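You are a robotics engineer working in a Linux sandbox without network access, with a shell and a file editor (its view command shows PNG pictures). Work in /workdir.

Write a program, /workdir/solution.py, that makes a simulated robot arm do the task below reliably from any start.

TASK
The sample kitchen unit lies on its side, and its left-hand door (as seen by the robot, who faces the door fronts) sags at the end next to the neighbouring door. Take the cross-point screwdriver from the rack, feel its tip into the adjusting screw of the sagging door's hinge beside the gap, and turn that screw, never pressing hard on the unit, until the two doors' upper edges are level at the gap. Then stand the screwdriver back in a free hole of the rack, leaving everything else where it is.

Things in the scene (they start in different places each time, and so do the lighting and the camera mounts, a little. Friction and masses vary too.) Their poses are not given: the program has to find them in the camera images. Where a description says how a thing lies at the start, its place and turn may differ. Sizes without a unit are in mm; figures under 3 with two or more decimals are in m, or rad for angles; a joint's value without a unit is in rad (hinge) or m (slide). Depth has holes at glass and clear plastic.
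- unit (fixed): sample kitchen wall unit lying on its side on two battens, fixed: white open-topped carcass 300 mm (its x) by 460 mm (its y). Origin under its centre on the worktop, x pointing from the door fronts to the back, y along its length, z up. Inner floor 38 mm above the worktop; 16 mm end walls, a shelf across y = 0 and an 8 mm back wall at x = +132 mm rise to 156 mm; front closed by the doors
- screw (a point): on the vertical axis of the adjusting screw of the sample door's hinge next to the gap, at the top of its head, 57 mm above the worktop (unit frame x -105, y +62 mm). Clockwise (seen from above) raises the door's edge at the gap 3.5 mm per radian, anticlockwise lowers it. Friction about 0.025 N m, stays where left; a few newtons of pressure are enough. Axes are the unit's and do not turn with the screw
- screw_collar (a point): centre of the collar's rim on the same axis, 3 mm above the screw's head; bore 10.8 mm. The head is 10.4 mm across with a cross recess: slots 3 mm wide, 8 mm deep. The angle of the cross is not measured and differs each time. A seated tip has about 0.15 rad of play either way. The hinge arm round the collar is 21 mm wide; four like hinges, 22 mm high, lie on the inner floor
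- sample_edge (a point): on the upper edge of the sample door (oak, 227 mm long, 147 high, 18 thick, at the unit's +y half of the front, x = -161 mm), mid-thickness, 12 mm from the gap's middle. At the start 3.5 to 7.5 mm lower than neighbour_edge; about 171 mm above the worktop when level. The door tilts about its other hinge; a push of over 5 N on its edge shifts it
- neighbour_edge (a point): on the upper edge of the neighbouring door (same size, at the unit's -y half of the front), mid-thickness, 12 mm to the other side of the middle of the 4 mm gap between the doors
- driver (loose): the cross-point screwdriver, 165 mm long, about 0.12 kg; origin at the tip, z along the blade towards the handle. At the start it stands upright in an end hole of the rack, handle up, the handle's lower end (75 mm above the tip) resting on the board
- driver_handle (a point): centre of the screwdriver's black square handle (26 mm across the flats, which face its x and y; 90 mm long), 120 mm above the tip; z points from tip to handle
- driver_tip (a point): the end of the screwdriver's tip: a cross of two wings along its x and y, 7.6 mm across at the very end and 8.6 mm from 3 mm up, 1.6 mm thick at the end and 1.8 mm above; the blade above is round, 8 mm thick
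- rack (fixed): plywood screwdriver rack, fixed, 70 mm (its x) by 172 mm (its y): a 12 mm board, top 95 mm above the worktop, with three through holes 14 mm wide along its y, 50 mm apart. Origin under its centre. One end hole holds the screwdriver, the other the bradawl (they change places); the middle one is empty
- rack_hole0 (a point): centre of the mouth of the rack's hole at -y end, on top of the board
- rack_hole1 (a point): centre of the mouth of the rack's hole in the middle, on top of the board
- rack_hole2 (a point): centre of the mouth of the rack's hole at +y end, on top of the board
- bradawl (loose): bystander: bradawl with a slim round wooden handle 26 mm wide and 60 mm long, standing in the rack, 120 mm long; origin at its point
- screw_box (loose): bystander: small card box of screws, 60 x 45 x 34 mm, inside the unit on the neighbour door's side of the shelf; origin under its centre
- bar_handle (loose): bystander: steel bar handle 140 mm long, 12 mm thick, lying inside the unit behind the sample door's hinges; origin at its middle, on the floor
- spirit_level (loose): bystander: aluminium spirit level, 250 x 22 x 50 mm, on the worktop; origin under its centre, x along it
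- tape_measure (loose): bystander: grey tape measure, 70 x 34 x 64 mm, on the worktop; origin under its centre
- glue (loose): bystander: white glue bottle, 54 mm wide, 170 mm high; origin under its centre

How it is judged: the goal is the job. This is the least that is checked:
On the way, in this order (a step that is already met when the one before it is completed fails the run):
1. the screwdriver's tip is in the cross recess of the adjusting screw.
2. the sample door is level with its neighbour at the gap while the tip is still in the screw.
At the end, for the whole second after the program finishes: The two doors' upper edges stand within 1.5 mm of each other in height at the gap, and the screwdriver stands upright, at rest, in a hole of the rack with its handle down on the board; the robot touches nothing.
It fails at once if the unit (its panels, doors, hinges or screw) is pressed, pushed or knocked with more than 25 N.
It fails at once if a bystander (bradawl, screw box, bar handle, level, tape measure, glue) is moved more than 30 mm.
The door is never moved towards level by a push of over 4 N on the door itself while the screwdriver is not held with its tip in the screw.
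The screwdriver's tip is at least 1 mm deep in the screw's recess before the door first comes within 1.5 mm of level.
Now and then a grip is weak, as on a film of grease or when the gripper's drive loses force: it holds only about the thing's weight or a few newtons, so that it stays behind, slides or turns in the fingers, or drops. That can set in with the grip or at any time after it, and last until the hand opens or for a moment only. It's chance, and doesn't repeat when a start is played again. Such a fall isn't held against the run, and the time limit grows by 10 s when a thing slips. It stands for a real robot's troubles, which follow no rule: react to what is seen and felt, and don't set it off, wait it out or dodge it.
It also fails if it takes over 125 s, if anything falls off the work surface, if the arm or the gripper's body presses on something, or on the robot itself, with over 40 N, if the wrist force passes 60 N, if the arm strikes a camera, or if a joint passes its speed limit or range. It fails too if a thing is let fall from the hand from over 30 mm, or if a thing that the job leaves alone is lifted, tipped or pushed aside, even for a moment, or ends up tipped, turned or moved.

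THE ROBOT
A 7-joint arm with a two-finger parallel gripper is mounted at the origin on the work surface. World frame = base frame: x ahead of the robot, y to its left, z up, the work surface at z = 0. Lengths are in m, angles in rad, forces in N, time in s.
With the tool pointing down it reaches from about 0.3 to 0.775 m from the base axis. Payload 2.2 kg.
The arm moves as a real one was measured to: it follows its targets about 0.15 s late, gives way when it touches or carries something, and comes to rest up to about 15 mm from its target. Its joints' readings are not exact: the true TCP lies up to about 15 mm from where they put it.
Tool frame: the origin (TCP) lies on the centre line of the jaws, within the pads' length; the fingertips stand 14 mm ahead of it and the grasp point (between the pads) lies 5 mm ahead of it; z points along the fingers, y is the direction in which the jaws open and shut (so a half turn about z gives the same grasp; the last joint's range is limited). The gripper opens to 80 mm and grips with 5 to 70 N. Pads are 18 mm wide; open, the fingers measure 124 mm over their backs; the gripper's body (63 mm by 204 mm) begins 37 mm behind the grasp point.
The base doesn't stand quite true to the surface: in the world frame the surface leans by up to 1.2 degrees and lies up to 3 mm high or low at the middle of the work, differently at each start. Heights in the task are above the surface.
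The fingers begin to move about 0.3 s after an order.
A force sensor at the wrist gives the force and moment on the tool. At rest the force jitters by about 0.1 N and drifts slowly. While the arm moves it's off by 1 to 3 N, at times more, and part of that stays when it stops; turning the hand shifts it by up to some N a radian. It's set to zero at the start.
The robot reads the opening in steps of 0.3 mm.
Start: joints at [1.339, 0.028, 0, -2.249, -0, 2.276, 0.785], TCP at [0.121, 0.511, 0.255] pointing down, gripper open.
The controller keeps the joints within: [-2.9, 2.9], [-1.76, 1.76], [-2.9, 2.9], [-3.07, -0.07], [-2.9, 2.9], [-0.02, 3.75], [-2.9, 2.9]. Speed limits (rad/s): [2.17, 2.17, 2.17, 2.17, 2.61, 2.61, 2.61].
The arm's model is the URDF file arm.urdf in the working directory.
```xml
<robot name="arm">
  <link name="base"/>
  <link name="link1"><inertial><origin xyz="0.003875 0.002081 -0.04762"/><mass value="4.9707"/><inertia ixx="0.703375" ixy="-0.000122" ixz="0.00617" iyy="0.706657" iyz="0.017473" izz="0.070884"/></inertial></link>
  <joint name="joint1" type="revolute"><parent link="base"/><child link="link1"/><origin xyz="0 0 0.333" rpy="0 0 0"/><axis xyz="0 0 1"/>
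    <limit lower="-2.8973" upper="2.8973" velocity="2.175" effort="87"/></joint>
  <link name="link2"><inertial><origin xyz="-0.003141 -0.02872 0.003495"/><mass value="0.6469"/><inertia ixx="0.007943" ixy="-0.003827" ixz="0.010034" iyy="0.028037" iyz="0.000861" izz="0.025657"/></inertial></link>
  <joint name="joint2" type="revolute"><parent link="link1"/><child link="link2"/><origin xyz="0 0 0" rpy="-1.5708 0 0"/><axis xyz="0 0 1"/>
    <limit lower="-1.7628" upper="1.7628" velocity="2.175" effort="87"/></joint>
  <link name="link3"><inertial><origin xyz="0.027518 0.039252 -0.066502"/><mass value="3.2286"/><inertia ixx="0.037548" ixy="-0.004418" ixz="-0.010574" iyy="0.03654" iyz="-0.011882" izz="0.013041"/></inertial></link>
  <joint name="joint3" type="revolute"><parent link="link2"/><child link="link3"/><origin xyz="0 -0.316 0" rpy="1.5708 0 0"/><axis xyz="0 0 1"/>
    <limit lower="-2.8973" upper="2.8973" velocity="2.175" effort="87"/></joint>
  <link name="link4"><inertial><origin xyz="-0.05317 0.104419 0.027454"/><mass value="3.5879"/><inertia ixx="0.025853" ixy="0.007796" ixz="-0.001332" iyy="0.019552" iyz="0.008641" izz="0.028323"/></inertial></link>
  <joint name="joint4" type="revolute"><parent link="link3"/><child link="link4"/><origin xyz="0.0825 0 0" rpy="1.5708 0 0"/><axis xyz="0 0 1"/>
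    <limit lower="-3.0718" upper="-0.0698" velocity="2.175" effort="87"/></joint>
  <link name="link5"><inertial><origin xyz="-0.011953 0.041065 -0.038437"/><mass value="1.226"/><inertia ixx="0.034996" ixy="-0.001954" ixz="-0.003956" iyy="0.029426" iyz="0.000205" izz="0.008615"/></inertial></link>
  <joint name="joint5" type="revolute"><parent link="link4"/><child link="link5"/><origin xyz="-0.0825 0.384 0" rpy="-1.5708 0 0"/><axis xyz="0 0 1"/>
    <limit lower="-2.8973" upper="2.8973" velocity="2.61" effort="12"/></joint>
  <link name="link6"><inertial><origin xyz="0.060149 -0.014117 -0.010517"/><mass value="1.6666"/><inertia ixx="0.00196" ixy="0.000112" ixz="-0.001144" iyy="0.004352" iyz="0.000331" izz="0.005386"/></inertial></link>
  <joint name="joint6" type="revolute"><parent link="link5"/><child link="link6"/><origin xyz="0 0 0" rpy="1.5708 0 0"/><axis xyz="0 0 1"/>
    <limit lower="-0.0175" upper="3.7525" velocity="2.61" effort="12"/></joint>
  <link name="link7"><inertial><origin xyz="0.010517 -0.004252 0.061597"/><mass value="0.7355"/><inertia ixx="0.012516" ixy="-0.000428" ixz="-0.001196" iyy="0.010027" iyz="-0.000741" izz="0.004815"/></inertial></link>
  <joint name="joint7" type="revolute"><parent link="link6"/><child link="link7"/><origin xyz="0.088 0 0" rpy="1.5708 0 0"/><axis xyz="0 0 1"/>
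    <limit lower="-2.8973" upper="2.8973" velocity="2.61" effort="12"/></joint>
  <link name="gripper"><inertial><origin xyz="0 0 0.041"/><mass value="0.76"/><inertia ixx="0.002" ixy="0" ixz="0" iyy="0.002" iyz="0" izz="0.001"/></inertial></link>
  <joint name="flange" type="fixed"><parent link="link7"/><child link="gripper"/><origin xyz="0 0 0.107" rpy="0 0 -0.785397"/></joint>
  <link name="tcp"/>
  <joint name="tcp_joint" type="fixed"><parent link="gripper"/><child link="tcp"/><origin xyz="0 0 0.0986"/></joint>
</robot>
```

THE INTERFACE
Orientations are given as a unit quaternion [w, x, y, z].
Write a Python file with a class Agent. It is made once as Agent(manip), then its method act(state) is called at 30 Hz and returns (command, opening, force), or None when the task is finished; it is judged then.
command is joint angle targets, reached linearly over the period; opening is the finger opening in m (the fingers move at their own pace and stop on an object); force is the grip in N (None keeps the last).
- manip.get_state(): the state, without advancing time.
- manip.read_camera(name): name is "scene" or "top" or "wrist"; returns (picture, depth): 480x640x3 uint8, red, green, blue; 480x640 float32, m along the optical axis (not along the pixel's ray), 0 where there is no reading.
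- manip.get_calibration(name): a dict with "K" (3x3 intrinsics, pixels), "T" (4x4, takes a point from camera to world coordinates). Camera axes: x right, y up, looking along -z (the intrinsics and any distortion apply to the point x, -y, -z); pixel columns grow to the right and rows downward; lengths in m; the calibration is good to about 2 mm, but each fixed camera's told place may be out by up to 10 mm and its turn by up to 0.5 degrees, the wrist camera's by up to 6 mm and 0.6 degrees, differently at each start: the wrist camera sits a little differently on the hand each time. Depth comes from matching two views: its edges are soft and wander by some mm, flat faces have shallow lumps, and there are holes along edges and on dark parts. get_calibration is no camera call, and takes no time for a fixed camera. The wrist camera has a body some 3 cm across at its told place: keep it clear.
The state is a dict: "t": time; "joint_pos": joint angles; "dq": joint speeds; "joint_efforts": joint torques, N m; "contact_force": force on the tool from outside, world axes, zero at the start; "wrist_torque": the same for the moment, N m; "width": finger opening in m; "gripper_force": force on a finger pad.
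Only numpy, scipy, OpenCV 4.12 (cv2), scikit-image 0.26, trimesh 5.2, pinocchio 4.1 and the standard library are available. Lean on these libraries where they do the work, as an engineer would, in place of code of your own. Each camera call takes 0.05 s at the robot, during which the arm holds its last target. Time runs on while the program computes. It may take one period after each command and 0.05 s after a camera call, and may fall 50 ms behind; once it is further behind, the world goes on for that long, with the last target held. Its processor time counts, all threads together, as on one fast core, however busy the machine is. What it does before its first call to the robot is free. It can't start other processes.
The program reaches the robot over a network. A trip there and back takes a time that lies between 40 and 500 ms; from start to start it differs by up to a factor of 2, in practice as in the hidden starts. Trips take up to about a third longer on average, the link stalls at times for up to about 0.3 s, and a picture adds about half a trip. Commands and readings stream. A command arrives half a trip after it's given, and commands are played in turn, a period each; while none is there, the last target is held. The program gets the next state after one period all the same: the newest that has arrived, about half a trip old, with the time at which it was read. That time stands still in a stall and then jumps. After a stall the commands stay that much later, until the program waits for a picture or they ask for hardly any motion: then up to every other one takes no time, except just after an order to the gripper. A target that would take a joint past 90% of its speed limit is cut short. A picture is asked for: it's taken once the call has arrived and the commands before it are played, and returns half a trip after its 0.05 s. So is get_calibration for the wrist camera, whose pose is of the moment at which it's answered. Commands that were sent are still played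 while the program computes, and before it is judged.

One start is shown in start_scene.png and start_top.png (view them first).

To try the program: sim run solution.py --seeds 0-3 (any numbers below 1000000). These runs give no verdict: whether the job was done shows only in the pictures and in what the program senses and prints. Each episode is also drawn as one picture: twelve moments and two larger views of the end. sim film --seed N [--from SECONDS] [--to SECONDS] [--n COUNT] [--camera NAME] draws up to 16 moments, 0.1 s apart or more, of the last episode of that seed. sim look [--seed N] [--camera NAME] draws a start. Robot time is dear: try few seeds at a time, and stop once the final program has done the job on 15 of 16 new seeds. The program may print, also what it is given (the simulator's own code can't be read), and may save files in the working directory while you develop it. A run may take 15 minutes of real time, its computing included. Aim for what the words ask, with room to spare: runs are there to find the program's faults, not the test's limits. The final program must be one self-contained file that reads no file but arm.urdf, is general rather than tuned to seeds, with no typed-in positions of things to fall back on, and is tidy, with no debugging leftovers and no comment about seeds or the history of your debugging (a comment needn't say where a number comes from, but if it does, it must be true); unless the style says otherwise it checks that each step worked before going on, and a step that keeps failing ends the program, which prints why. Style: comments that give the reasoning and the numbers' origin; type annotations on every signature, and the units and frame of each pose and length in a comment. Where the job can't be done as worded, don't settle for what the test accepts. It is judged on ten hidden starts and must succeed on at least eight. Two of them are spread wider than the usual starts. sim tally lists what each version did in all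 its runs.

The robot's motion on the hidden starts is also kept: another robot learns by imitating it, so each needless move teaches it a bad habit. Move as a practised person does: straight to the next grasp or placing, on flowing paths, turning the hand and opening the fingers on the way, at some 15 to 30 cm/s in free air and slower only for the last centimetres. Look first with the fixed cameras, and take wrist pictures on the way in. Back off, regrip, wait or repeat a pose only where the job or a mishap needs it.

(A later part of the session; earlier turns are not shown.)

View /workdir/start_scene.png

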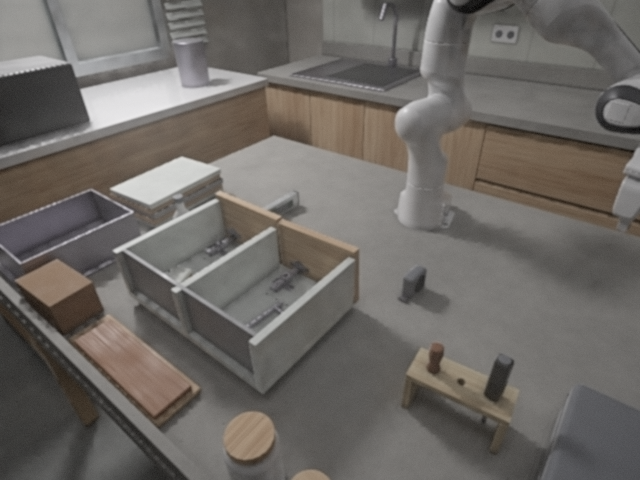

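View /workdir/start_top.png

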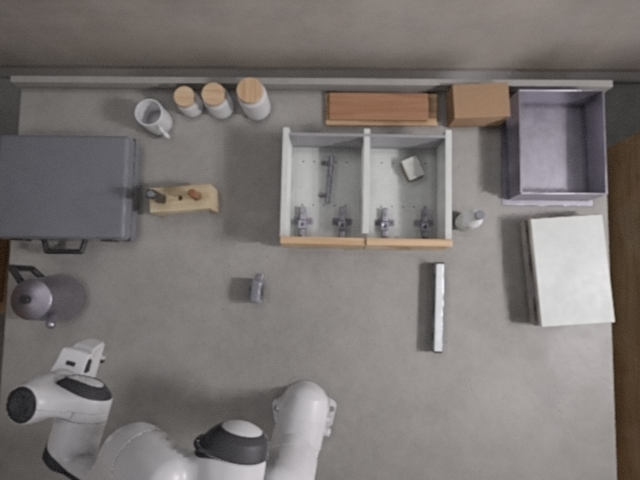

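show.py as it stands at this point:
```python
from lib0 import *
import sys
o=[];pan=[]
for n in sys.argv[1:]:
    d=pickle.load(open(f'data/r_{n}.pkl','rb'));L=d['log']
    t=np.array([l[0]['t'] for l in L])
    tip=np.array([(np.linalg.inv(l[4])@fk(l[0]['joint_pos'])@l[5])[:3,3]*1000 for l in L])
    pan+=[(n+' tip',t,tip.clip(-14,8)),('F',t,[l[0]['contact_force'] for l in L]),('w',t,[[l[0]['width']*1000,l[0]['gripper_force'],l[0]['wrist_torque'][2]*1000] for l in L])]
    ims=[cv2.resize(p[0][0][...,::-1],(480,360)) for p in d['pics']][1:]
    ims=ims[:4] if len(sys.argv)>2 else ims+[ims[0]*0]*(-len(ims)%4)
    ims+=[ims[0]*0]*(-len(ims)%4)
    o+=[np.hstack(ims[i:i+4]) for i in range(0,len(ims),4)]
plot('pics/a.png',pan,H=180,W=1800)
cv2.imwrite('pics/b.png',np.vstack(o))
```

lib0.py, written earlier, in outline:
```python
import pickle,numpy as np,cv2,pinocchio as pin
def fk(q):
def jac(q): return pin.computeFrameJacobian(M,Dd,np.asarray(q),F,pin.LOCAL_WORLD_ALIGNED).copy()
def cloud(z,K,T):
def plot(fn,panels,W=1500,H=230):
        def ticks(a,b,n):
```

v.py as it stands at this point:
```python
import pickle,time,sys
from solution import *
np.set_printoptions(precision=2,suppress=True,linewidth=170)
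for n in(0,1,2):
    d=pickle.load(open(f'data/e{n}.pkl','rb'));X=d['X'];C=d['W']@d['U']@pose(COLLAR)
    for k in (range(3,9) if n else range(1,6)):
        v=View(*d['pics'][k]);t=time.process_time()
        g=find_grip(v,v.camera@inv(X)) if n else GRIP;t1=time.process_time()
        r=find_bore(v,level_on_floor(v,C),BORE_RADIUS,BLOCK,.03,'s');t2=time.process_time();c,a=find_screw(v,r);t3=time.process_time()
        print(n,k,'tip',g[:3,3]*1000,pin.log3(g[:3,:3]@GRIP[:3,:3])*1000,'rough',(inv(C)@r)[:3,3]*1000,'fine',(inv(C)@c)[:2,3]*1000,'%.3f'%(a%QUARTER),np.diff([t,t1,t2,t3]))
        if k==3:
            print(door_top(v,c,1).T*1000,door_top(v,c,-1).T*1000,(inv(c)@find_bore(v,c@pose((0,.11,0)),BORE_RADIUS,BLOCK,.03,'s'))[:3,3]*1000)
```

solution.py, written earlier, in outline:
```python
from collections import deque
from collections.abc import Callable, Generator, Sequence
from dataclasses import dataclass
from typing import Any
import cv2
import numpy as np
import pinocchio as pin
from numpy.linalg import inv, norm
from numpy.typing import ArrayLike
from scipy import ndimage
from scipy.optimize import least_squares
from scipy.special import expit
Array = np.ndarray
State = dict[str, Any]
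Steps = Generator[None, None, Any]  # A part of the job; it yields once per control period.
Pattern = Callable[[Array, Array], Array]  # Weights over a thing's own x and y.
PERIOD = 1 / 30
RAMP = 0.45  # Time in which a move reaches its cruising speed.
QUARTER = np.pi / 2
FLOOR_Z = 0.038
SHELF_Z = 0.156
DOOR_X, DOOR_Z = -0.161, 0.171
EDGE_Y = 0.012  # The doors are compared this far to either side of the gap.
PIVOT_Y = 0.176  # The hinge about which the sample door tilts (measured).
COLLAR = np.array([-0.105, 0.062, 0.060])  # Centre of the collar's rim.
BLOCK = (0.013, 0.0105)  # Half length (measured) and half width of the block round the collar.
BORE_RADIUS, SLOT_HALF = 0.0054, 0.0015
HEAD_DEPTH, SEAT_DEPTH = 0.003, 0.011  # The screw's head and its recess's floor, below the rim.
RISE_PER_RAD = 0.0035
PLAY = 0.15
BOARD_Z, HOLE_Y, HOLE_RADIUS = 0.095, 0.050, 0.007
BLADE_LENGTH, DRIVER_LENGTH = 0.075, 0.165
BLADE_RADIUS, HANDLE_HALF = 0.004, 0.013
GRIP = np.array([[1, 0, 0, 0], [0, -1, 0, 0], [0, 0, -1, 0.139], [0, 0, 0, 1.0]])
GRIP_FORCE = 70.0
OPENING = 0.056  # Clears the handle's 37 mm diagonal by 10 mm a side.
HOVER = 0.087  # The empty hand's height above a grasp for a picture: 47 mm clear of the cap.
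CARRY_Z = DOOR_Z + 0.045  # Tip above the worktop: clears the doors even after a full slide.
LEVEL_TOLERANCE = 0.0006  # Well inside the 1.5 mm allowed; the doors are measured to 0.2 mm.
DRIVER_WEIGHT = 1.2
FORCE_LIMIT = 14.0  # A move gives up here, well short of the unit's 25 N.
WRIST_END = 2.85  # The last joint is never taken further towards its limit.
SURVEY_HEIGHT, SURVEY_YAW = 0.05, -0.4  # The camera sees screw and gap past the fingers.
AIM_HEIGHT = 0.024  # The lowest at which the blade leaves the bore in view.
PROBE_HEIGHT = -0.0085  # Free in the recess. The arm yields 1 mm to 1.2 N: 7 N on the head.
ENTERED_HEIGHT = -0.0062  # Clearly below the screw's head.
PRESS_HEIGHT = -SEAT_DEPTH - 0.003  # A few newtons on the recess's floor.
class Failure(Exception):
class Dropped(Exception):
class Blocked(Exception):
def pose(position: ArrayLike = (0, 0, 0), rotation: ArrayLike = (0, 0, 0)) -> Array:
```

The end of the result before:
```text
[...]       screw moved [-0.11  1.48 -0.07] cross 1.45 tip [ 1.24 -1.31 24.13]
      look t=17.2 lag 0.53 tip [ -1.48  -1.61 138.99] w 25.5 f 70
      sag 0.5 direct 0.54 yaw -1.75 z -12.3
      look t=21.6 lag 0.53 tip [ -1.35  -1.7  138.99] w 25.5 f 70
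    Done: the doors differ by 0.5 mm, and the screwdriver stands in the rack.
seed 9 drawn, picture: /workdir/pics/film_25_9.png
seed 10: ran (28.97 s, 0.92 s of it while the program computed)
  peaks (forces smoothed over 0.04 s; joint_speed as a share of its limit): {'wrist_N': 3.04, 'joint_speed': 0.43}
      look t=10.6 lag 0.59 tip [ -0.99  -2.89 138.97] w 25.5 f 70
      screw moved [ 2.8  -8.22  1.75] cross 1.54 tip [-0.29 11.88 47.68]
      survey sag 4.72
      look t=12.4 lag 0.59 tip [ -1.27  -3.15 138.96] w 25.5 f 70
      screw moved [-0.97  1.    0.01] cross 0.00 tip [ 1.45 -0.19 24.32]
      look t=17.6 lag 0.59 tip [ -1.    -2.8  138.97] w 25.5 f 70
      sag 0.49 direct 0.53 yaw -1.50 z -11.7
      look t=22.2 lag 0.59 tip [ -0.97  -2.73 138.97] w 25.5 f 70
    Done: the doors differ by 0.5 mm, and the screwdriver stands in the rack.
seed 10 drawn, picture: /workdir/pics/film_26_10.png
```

```bash
cd /workdir; python3 show.py 4 5 9; cat > v.py <<'E'
import pickle
from solution import *
from lib0 import fk
np.set_printoptions(precision=2,suppress=True,linewidth=170)
for n in range(11):
    d=pickle.load(open(f'data/r_{n}.pkl','rb'));L=d['log'];P=d['pics']
    t=np.array([l[0]['t'] for l in L]);F=np.array([l[0]['contact_force'] for l in L])
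    T=[fk(l[0]['joint_pos']) for l in L];tip=np.array([(inv(l[4])@a@l[5])[:3,3]*1000 for l,a in zip(L,T)])
    i0=np.argmax(t>P[2][3]['t']);i=i0+np.argmax(tip[i0:,2]<1);j=i0+np.argmax(tip[i0:,2]<-7.5)
    R=T[i][:3,:3].T;Rc=R@L[i][4][:3,:3]
    s='%d ctl err %s in %s dF %s'%(n,(Rc@(tip[i]*[1,1,0]))[:2],(Rc@(tip[j]*[1,1,0]))[:2],R@(F[j:j+4].mean(0)-F[i-6:i].mean(0)))
    tip=np.array([(inv(d['hole'])@a@l[5])[:3,3]*1000 for l,a in zip(L,T)])
    i0=np.argmax(t>P[-2][3]['t']);i=i0+np.argmax(tip[i0:,2]<3);j=i0+np.argmax(tip[i0:,2]<-66);R=T[i][:3,:3].T;Rc=R@d['hole'][:3,:3]
    v=View(*P[-1][0]);dr=find_standing_driver(v,above(level_on_board(v,d['hole']),-.075),False)
    print(s,'| hole',(Rc@(tip[j]*[1,1,0]))[:2],R@(F[j:j+4].mean(0)-F[i-6:i].mean(0)),'final',(Rc@(inv(d['hole'])@dr)[:3,3]*1000)[:2],'fric',L[-1][3][:,1])
E
python3 v.py
```

View /workdir/pics/a.png

```text
0 ctl err [-0.22 -0.02] in [-0.26 -0.29] dF [ 0.62 -0.52 -0.01] | hole [-0.69  0.64] [-1.32  0.2   0.14] final [ 0.26 -0.1 ] fric [0.79 1.12 0.7  0.87 0.8  0.93 0.49]
1 ctl err [ 0.13 -0.13] in [-0.02 -0.47] dF [ 0.02 -0.82 -0.1 ] | hole [-0.45  0.18] [-1.98  1.05 -0.25] final [ 0.23 -1.14] fric [0.8  1.17 0.69 0.88 0.81 0.92 0.49]
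2 ctl err [ 0.22 -0.14] in [ 0.27 -0.39] dF [ 0.   -0.22  0.24] | hole [-0.89  0.03] [-2.18  0.03  0.21] final [ 0.32 -1.22] fric [0.83 1.12 0.7  0.87 0.81 0.93 0.49]
3 ctl err [0.33 0.02] in [-0.51 -0.77] dF [ 0.53 -0.65 -0.66] | hole [-1.07  0.22] [-1.05  0.66 -0.43] final [-0.15 -0.9 ] fric [0.8  1.16 0.68 0.88 0.81 0.92 0.48]
4 ctl err [ 0.13 -0.01] in [ 0.31 -0.23] dF [-0.16 -0.91  0.21] | hole [-0.62  0.16] [-1.57  0.16 -0.07] final [0.4  0.23] fric [0.82 1.1  0.7  0.86 0.81 0.93 0.48]
5 ctl err [ 0.4  -0.05] in [ 0.54 -0.78] dF [ 0.56 -0.54  0.25] | hole [-0.33 -0.28] [-0.7   0.19 -0.19] final [ 0.42 -0.05] fric [0.79 1.12 0.7  0.89 0.8  0.93 0.49]
6 ctl err [0.04 0.03] in [ 0.1  -0.06] dF [0.19 0.05 0.07] | hole [-0.49 -0.21] [-0.98 -0.07 -0.1 ] final [ 0.7  -0.18] fric [0.82 1.08 0.7  0.89 0.81 0.92 0.49]
7 ctl err [ 0.37 -0.07] in [ 0.1  -0.47] dF [ 0.05 -1.    0.27] | hole [-0.38 -0.06] [-0.59  0.06 -0.01] final [ 0.56 -0.25] fric [0.83 1.12 0.7  0.89 0.81 0.93 0.48]
8 ctl err [ 0.34 -0.29] in [ 0.4  -0.44] dF [ 0.05 -0.13  0.6 ] | hole [-0.88 -0.21] [-0.75 -0.09  0.13] final [ 0.32 -1.17] fric [0.82 1.11 0.7  0.87 0.81 0.93 0.49]
9 ctl err [ 0.38 -0.05] in [-0.09 -0.26] dF [-0.09 -0.99 -0.14] | hole [-1.35  0.32] [-1.18 -0.26 -0.22] final [ 0.08 -0.09] fric [0.81 1.15 0.7  0.87 0.81 0.94 0.49]
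10 ctl err [ 0.54 -0.62] in [-0.52 -0.67] dF [ 0.51 -0.44  0.37] | hole [-0.97  0.84] [-0.99 -0.09 -0.25] final [ 0.51 -1.04] fric [0.8  1.14 0.55 0.87 0.8  0.94 0.49]
```

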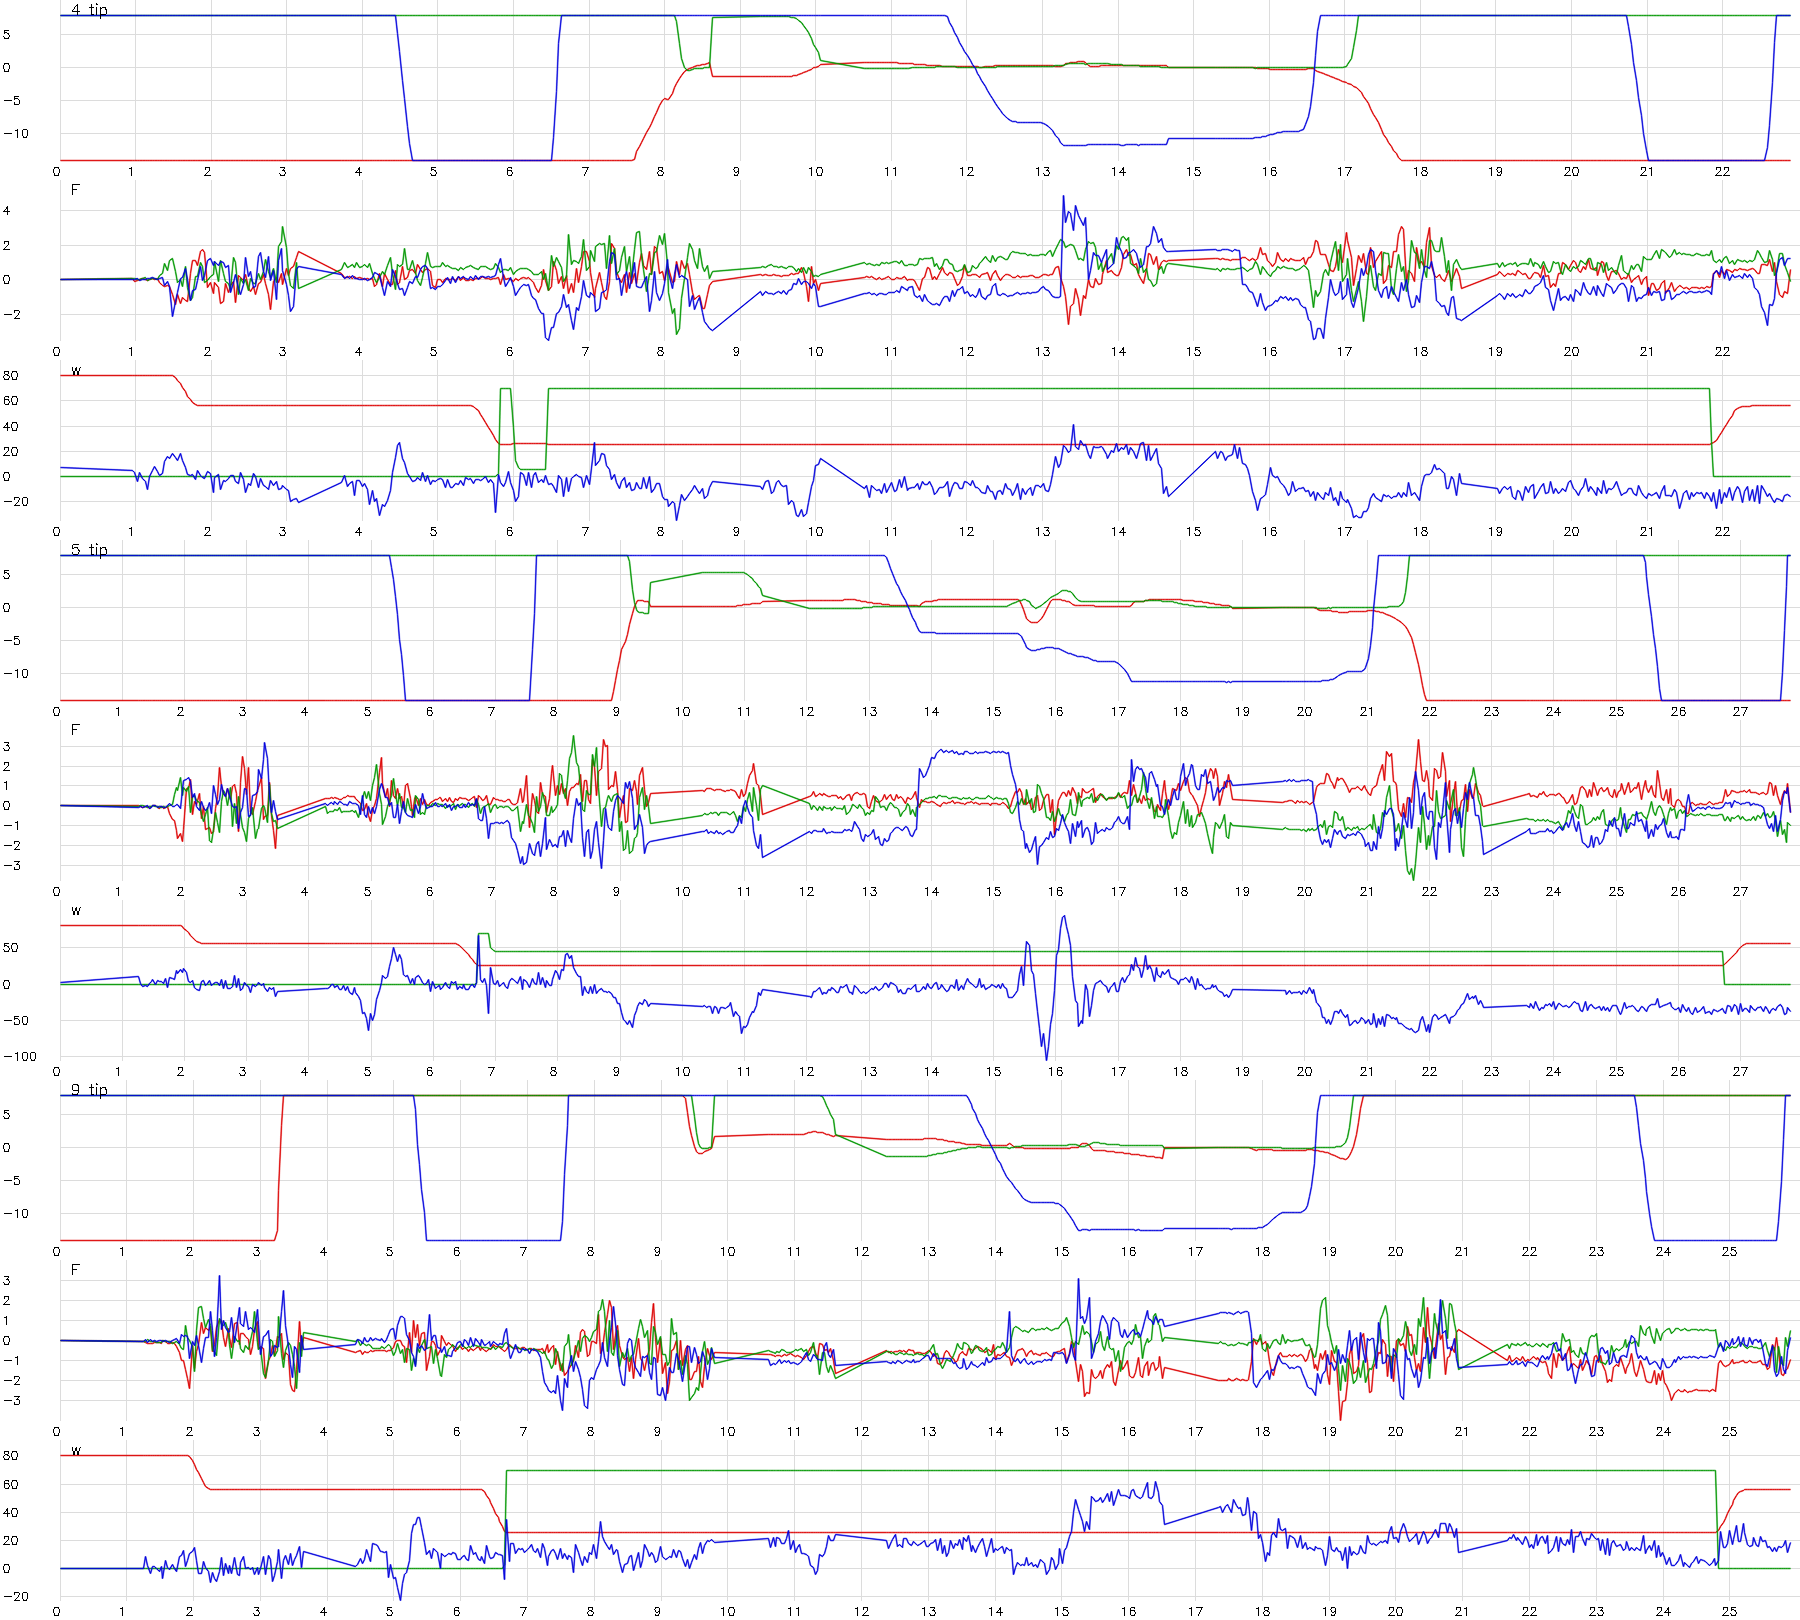

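```bash
cd /workdir; cat > v.py <<'E'
import pickle
from solution import *
np.set_printoptions(precision=2,suppress=True,linewidth=170)
A=[];B=[];H=[];DB=[]
def samp(v,F,P):
    r,c=v.pixels(F,P);return cv2.remap(v.rgb[...,::-1].copy(),c.astype(np.float32),r.astype(np.float32),cv2.INTER_CUBIC)
x,y=grid(.0085,.0001)
for n in range(11):
    d=pickle.load(open(f'data/r_{n}.pkl','rb'));P=d['pics']
    v=View(*P[2][0]);T=v.camera@inv(d['X']);c=P[3][1];g=T@find_grip(v,T)
    c=above(c,0,yaw_of(inv(c)@g));a=cv2.convertScaleAbs(samp(v,c,np.stack([-x,-y,0*x],-1)),alpha=1.5);A.append(a)
    v=View(*P[-2][0]);T=v.camera@inv(d['X']);g=T@find_grip(v,T)
    B.append(samp(v,g,np.stack([-x,-y,0*x],-1)))
    h=above(d['hole'],0,yaw_of(inv(d['hole'])@g));H.append(samp(v,h,np.stack([-x,-y,0*x],-1)*1.4))
    f=View(*d['fixed'][0]) if 'fixed' in d else None
    r,cc=f.pixels(find_driver_hole(f,find_worktop(f)),np.array([[.025,0,0],[-.025,0,0]]));px=f.rgb[r.astype(int),cc.astype(int)].astype(float);m=np.median(f.rgb.reshape(-1,3),0);print(px[:,0]/px[:,2],m[0]/m[2])
rows=[]
for S,r in((A,54),(B,38),(H,50)):
    S=[np.mean(S,0).astype(np.uint8)]+S[:10]
    for a in S: cv2.circle(a,(85,85),r,(0,255,0),1);cv2.line(a,(85,0),(85,170),(0,0,255));cv2.line(a,(0,85),(170,85),(0,0,255))
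    rows.append(np.hstack(S))
im=np.vstack(rows);big=np.hstack([cv2.resize(r[:,:171],(627,627)) for r in rows])
cv2.imwrite('pics/a.png',np.vstack([im,big]))
for i in range(12):
    d=pickle.load(open(f'data/s{i}.pkl','rb'));o=[]
    for c in('top','scene'):
        v=View(*d[c][0],d[c][1]['K'],d[c][1]['T']);W=find_worktop(v)
        try:o.append(np.r_[find_unit(v,W)[:2,3],find_driver_hole(v,W)[:2,3]]*1000)
        except Failure as e:o.append(e)
    print(o)
E
python3 v.py
```

View /workdir/pics/a.png

```text
[1.36 1.4 ] 1.062015503875969
[1.34 1.31] 1.0305343511450382
[1.27 1.29] 1.043859649122807
[1.41 1.43] 1.062015503875969
[1.39 1.4 ] 1.0634920634920635
[1.3  1.35] 1.027027027027027
[1.31 1.27] 1.0508474576271187
[1.37 1.55] 1.0465116279069768
[1.38 1.3 ] 1.0619469026548674
[1.31 1.32] 1.0476190476190477
[1.31 1.3 ] 1.0526315789473684
[array([598.23, -46.73, 485.06, 297.27]), array([593.48, -41.48, 477.26, 299.82])]
[array([642.31,  -0.36, 530.66, 425.65]), array([658.4 ,  -9.92, 544.35, 413.11])]
[array([ 576.27, -167.45,  533.73,  253.18]), array([ 569.43, -158.32,  522.68,  259.91])]
[array([599.94, -92.61, 580.19, 369.  ]), array([606.69, -78.93, 582.99, 381.6 ])]
[array([615.4 , -84.58, 509.63, 264.71]), array([626.13, -79.09, 517.22, 266.73])]
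[array([657.29, -95.61, 502.17, 226.66]), array([670.94, -91.42, 511.12, 225.11])]
[array([ 634.5 , -192.6 ,  400.74,  236.51]), array([ 652.49, -180.58,  415.18,  244.24])]
[array([641.53, -84.45, 359.78, 429.2 ]), array([641.84, -72.91, 361.87, 444.39])]
[array([595.06, -30.64, 467.29, 301.12]), array([606.36, -21.81, 476.48, 308.33])]
[array([681.12, -71.81, 610.37, 336.14]), array([673.45, -63.86, 598.  , 340.45])]
[array([645.  , -49.18, 499.32, 413.35]), array([654.27, -37.49, 504.99, 423.71])]
[array([ 570.96, -155.02,  417.51,  287.2 ]), array([ 587.25, -155.94,  429.84,  283.18])]
```

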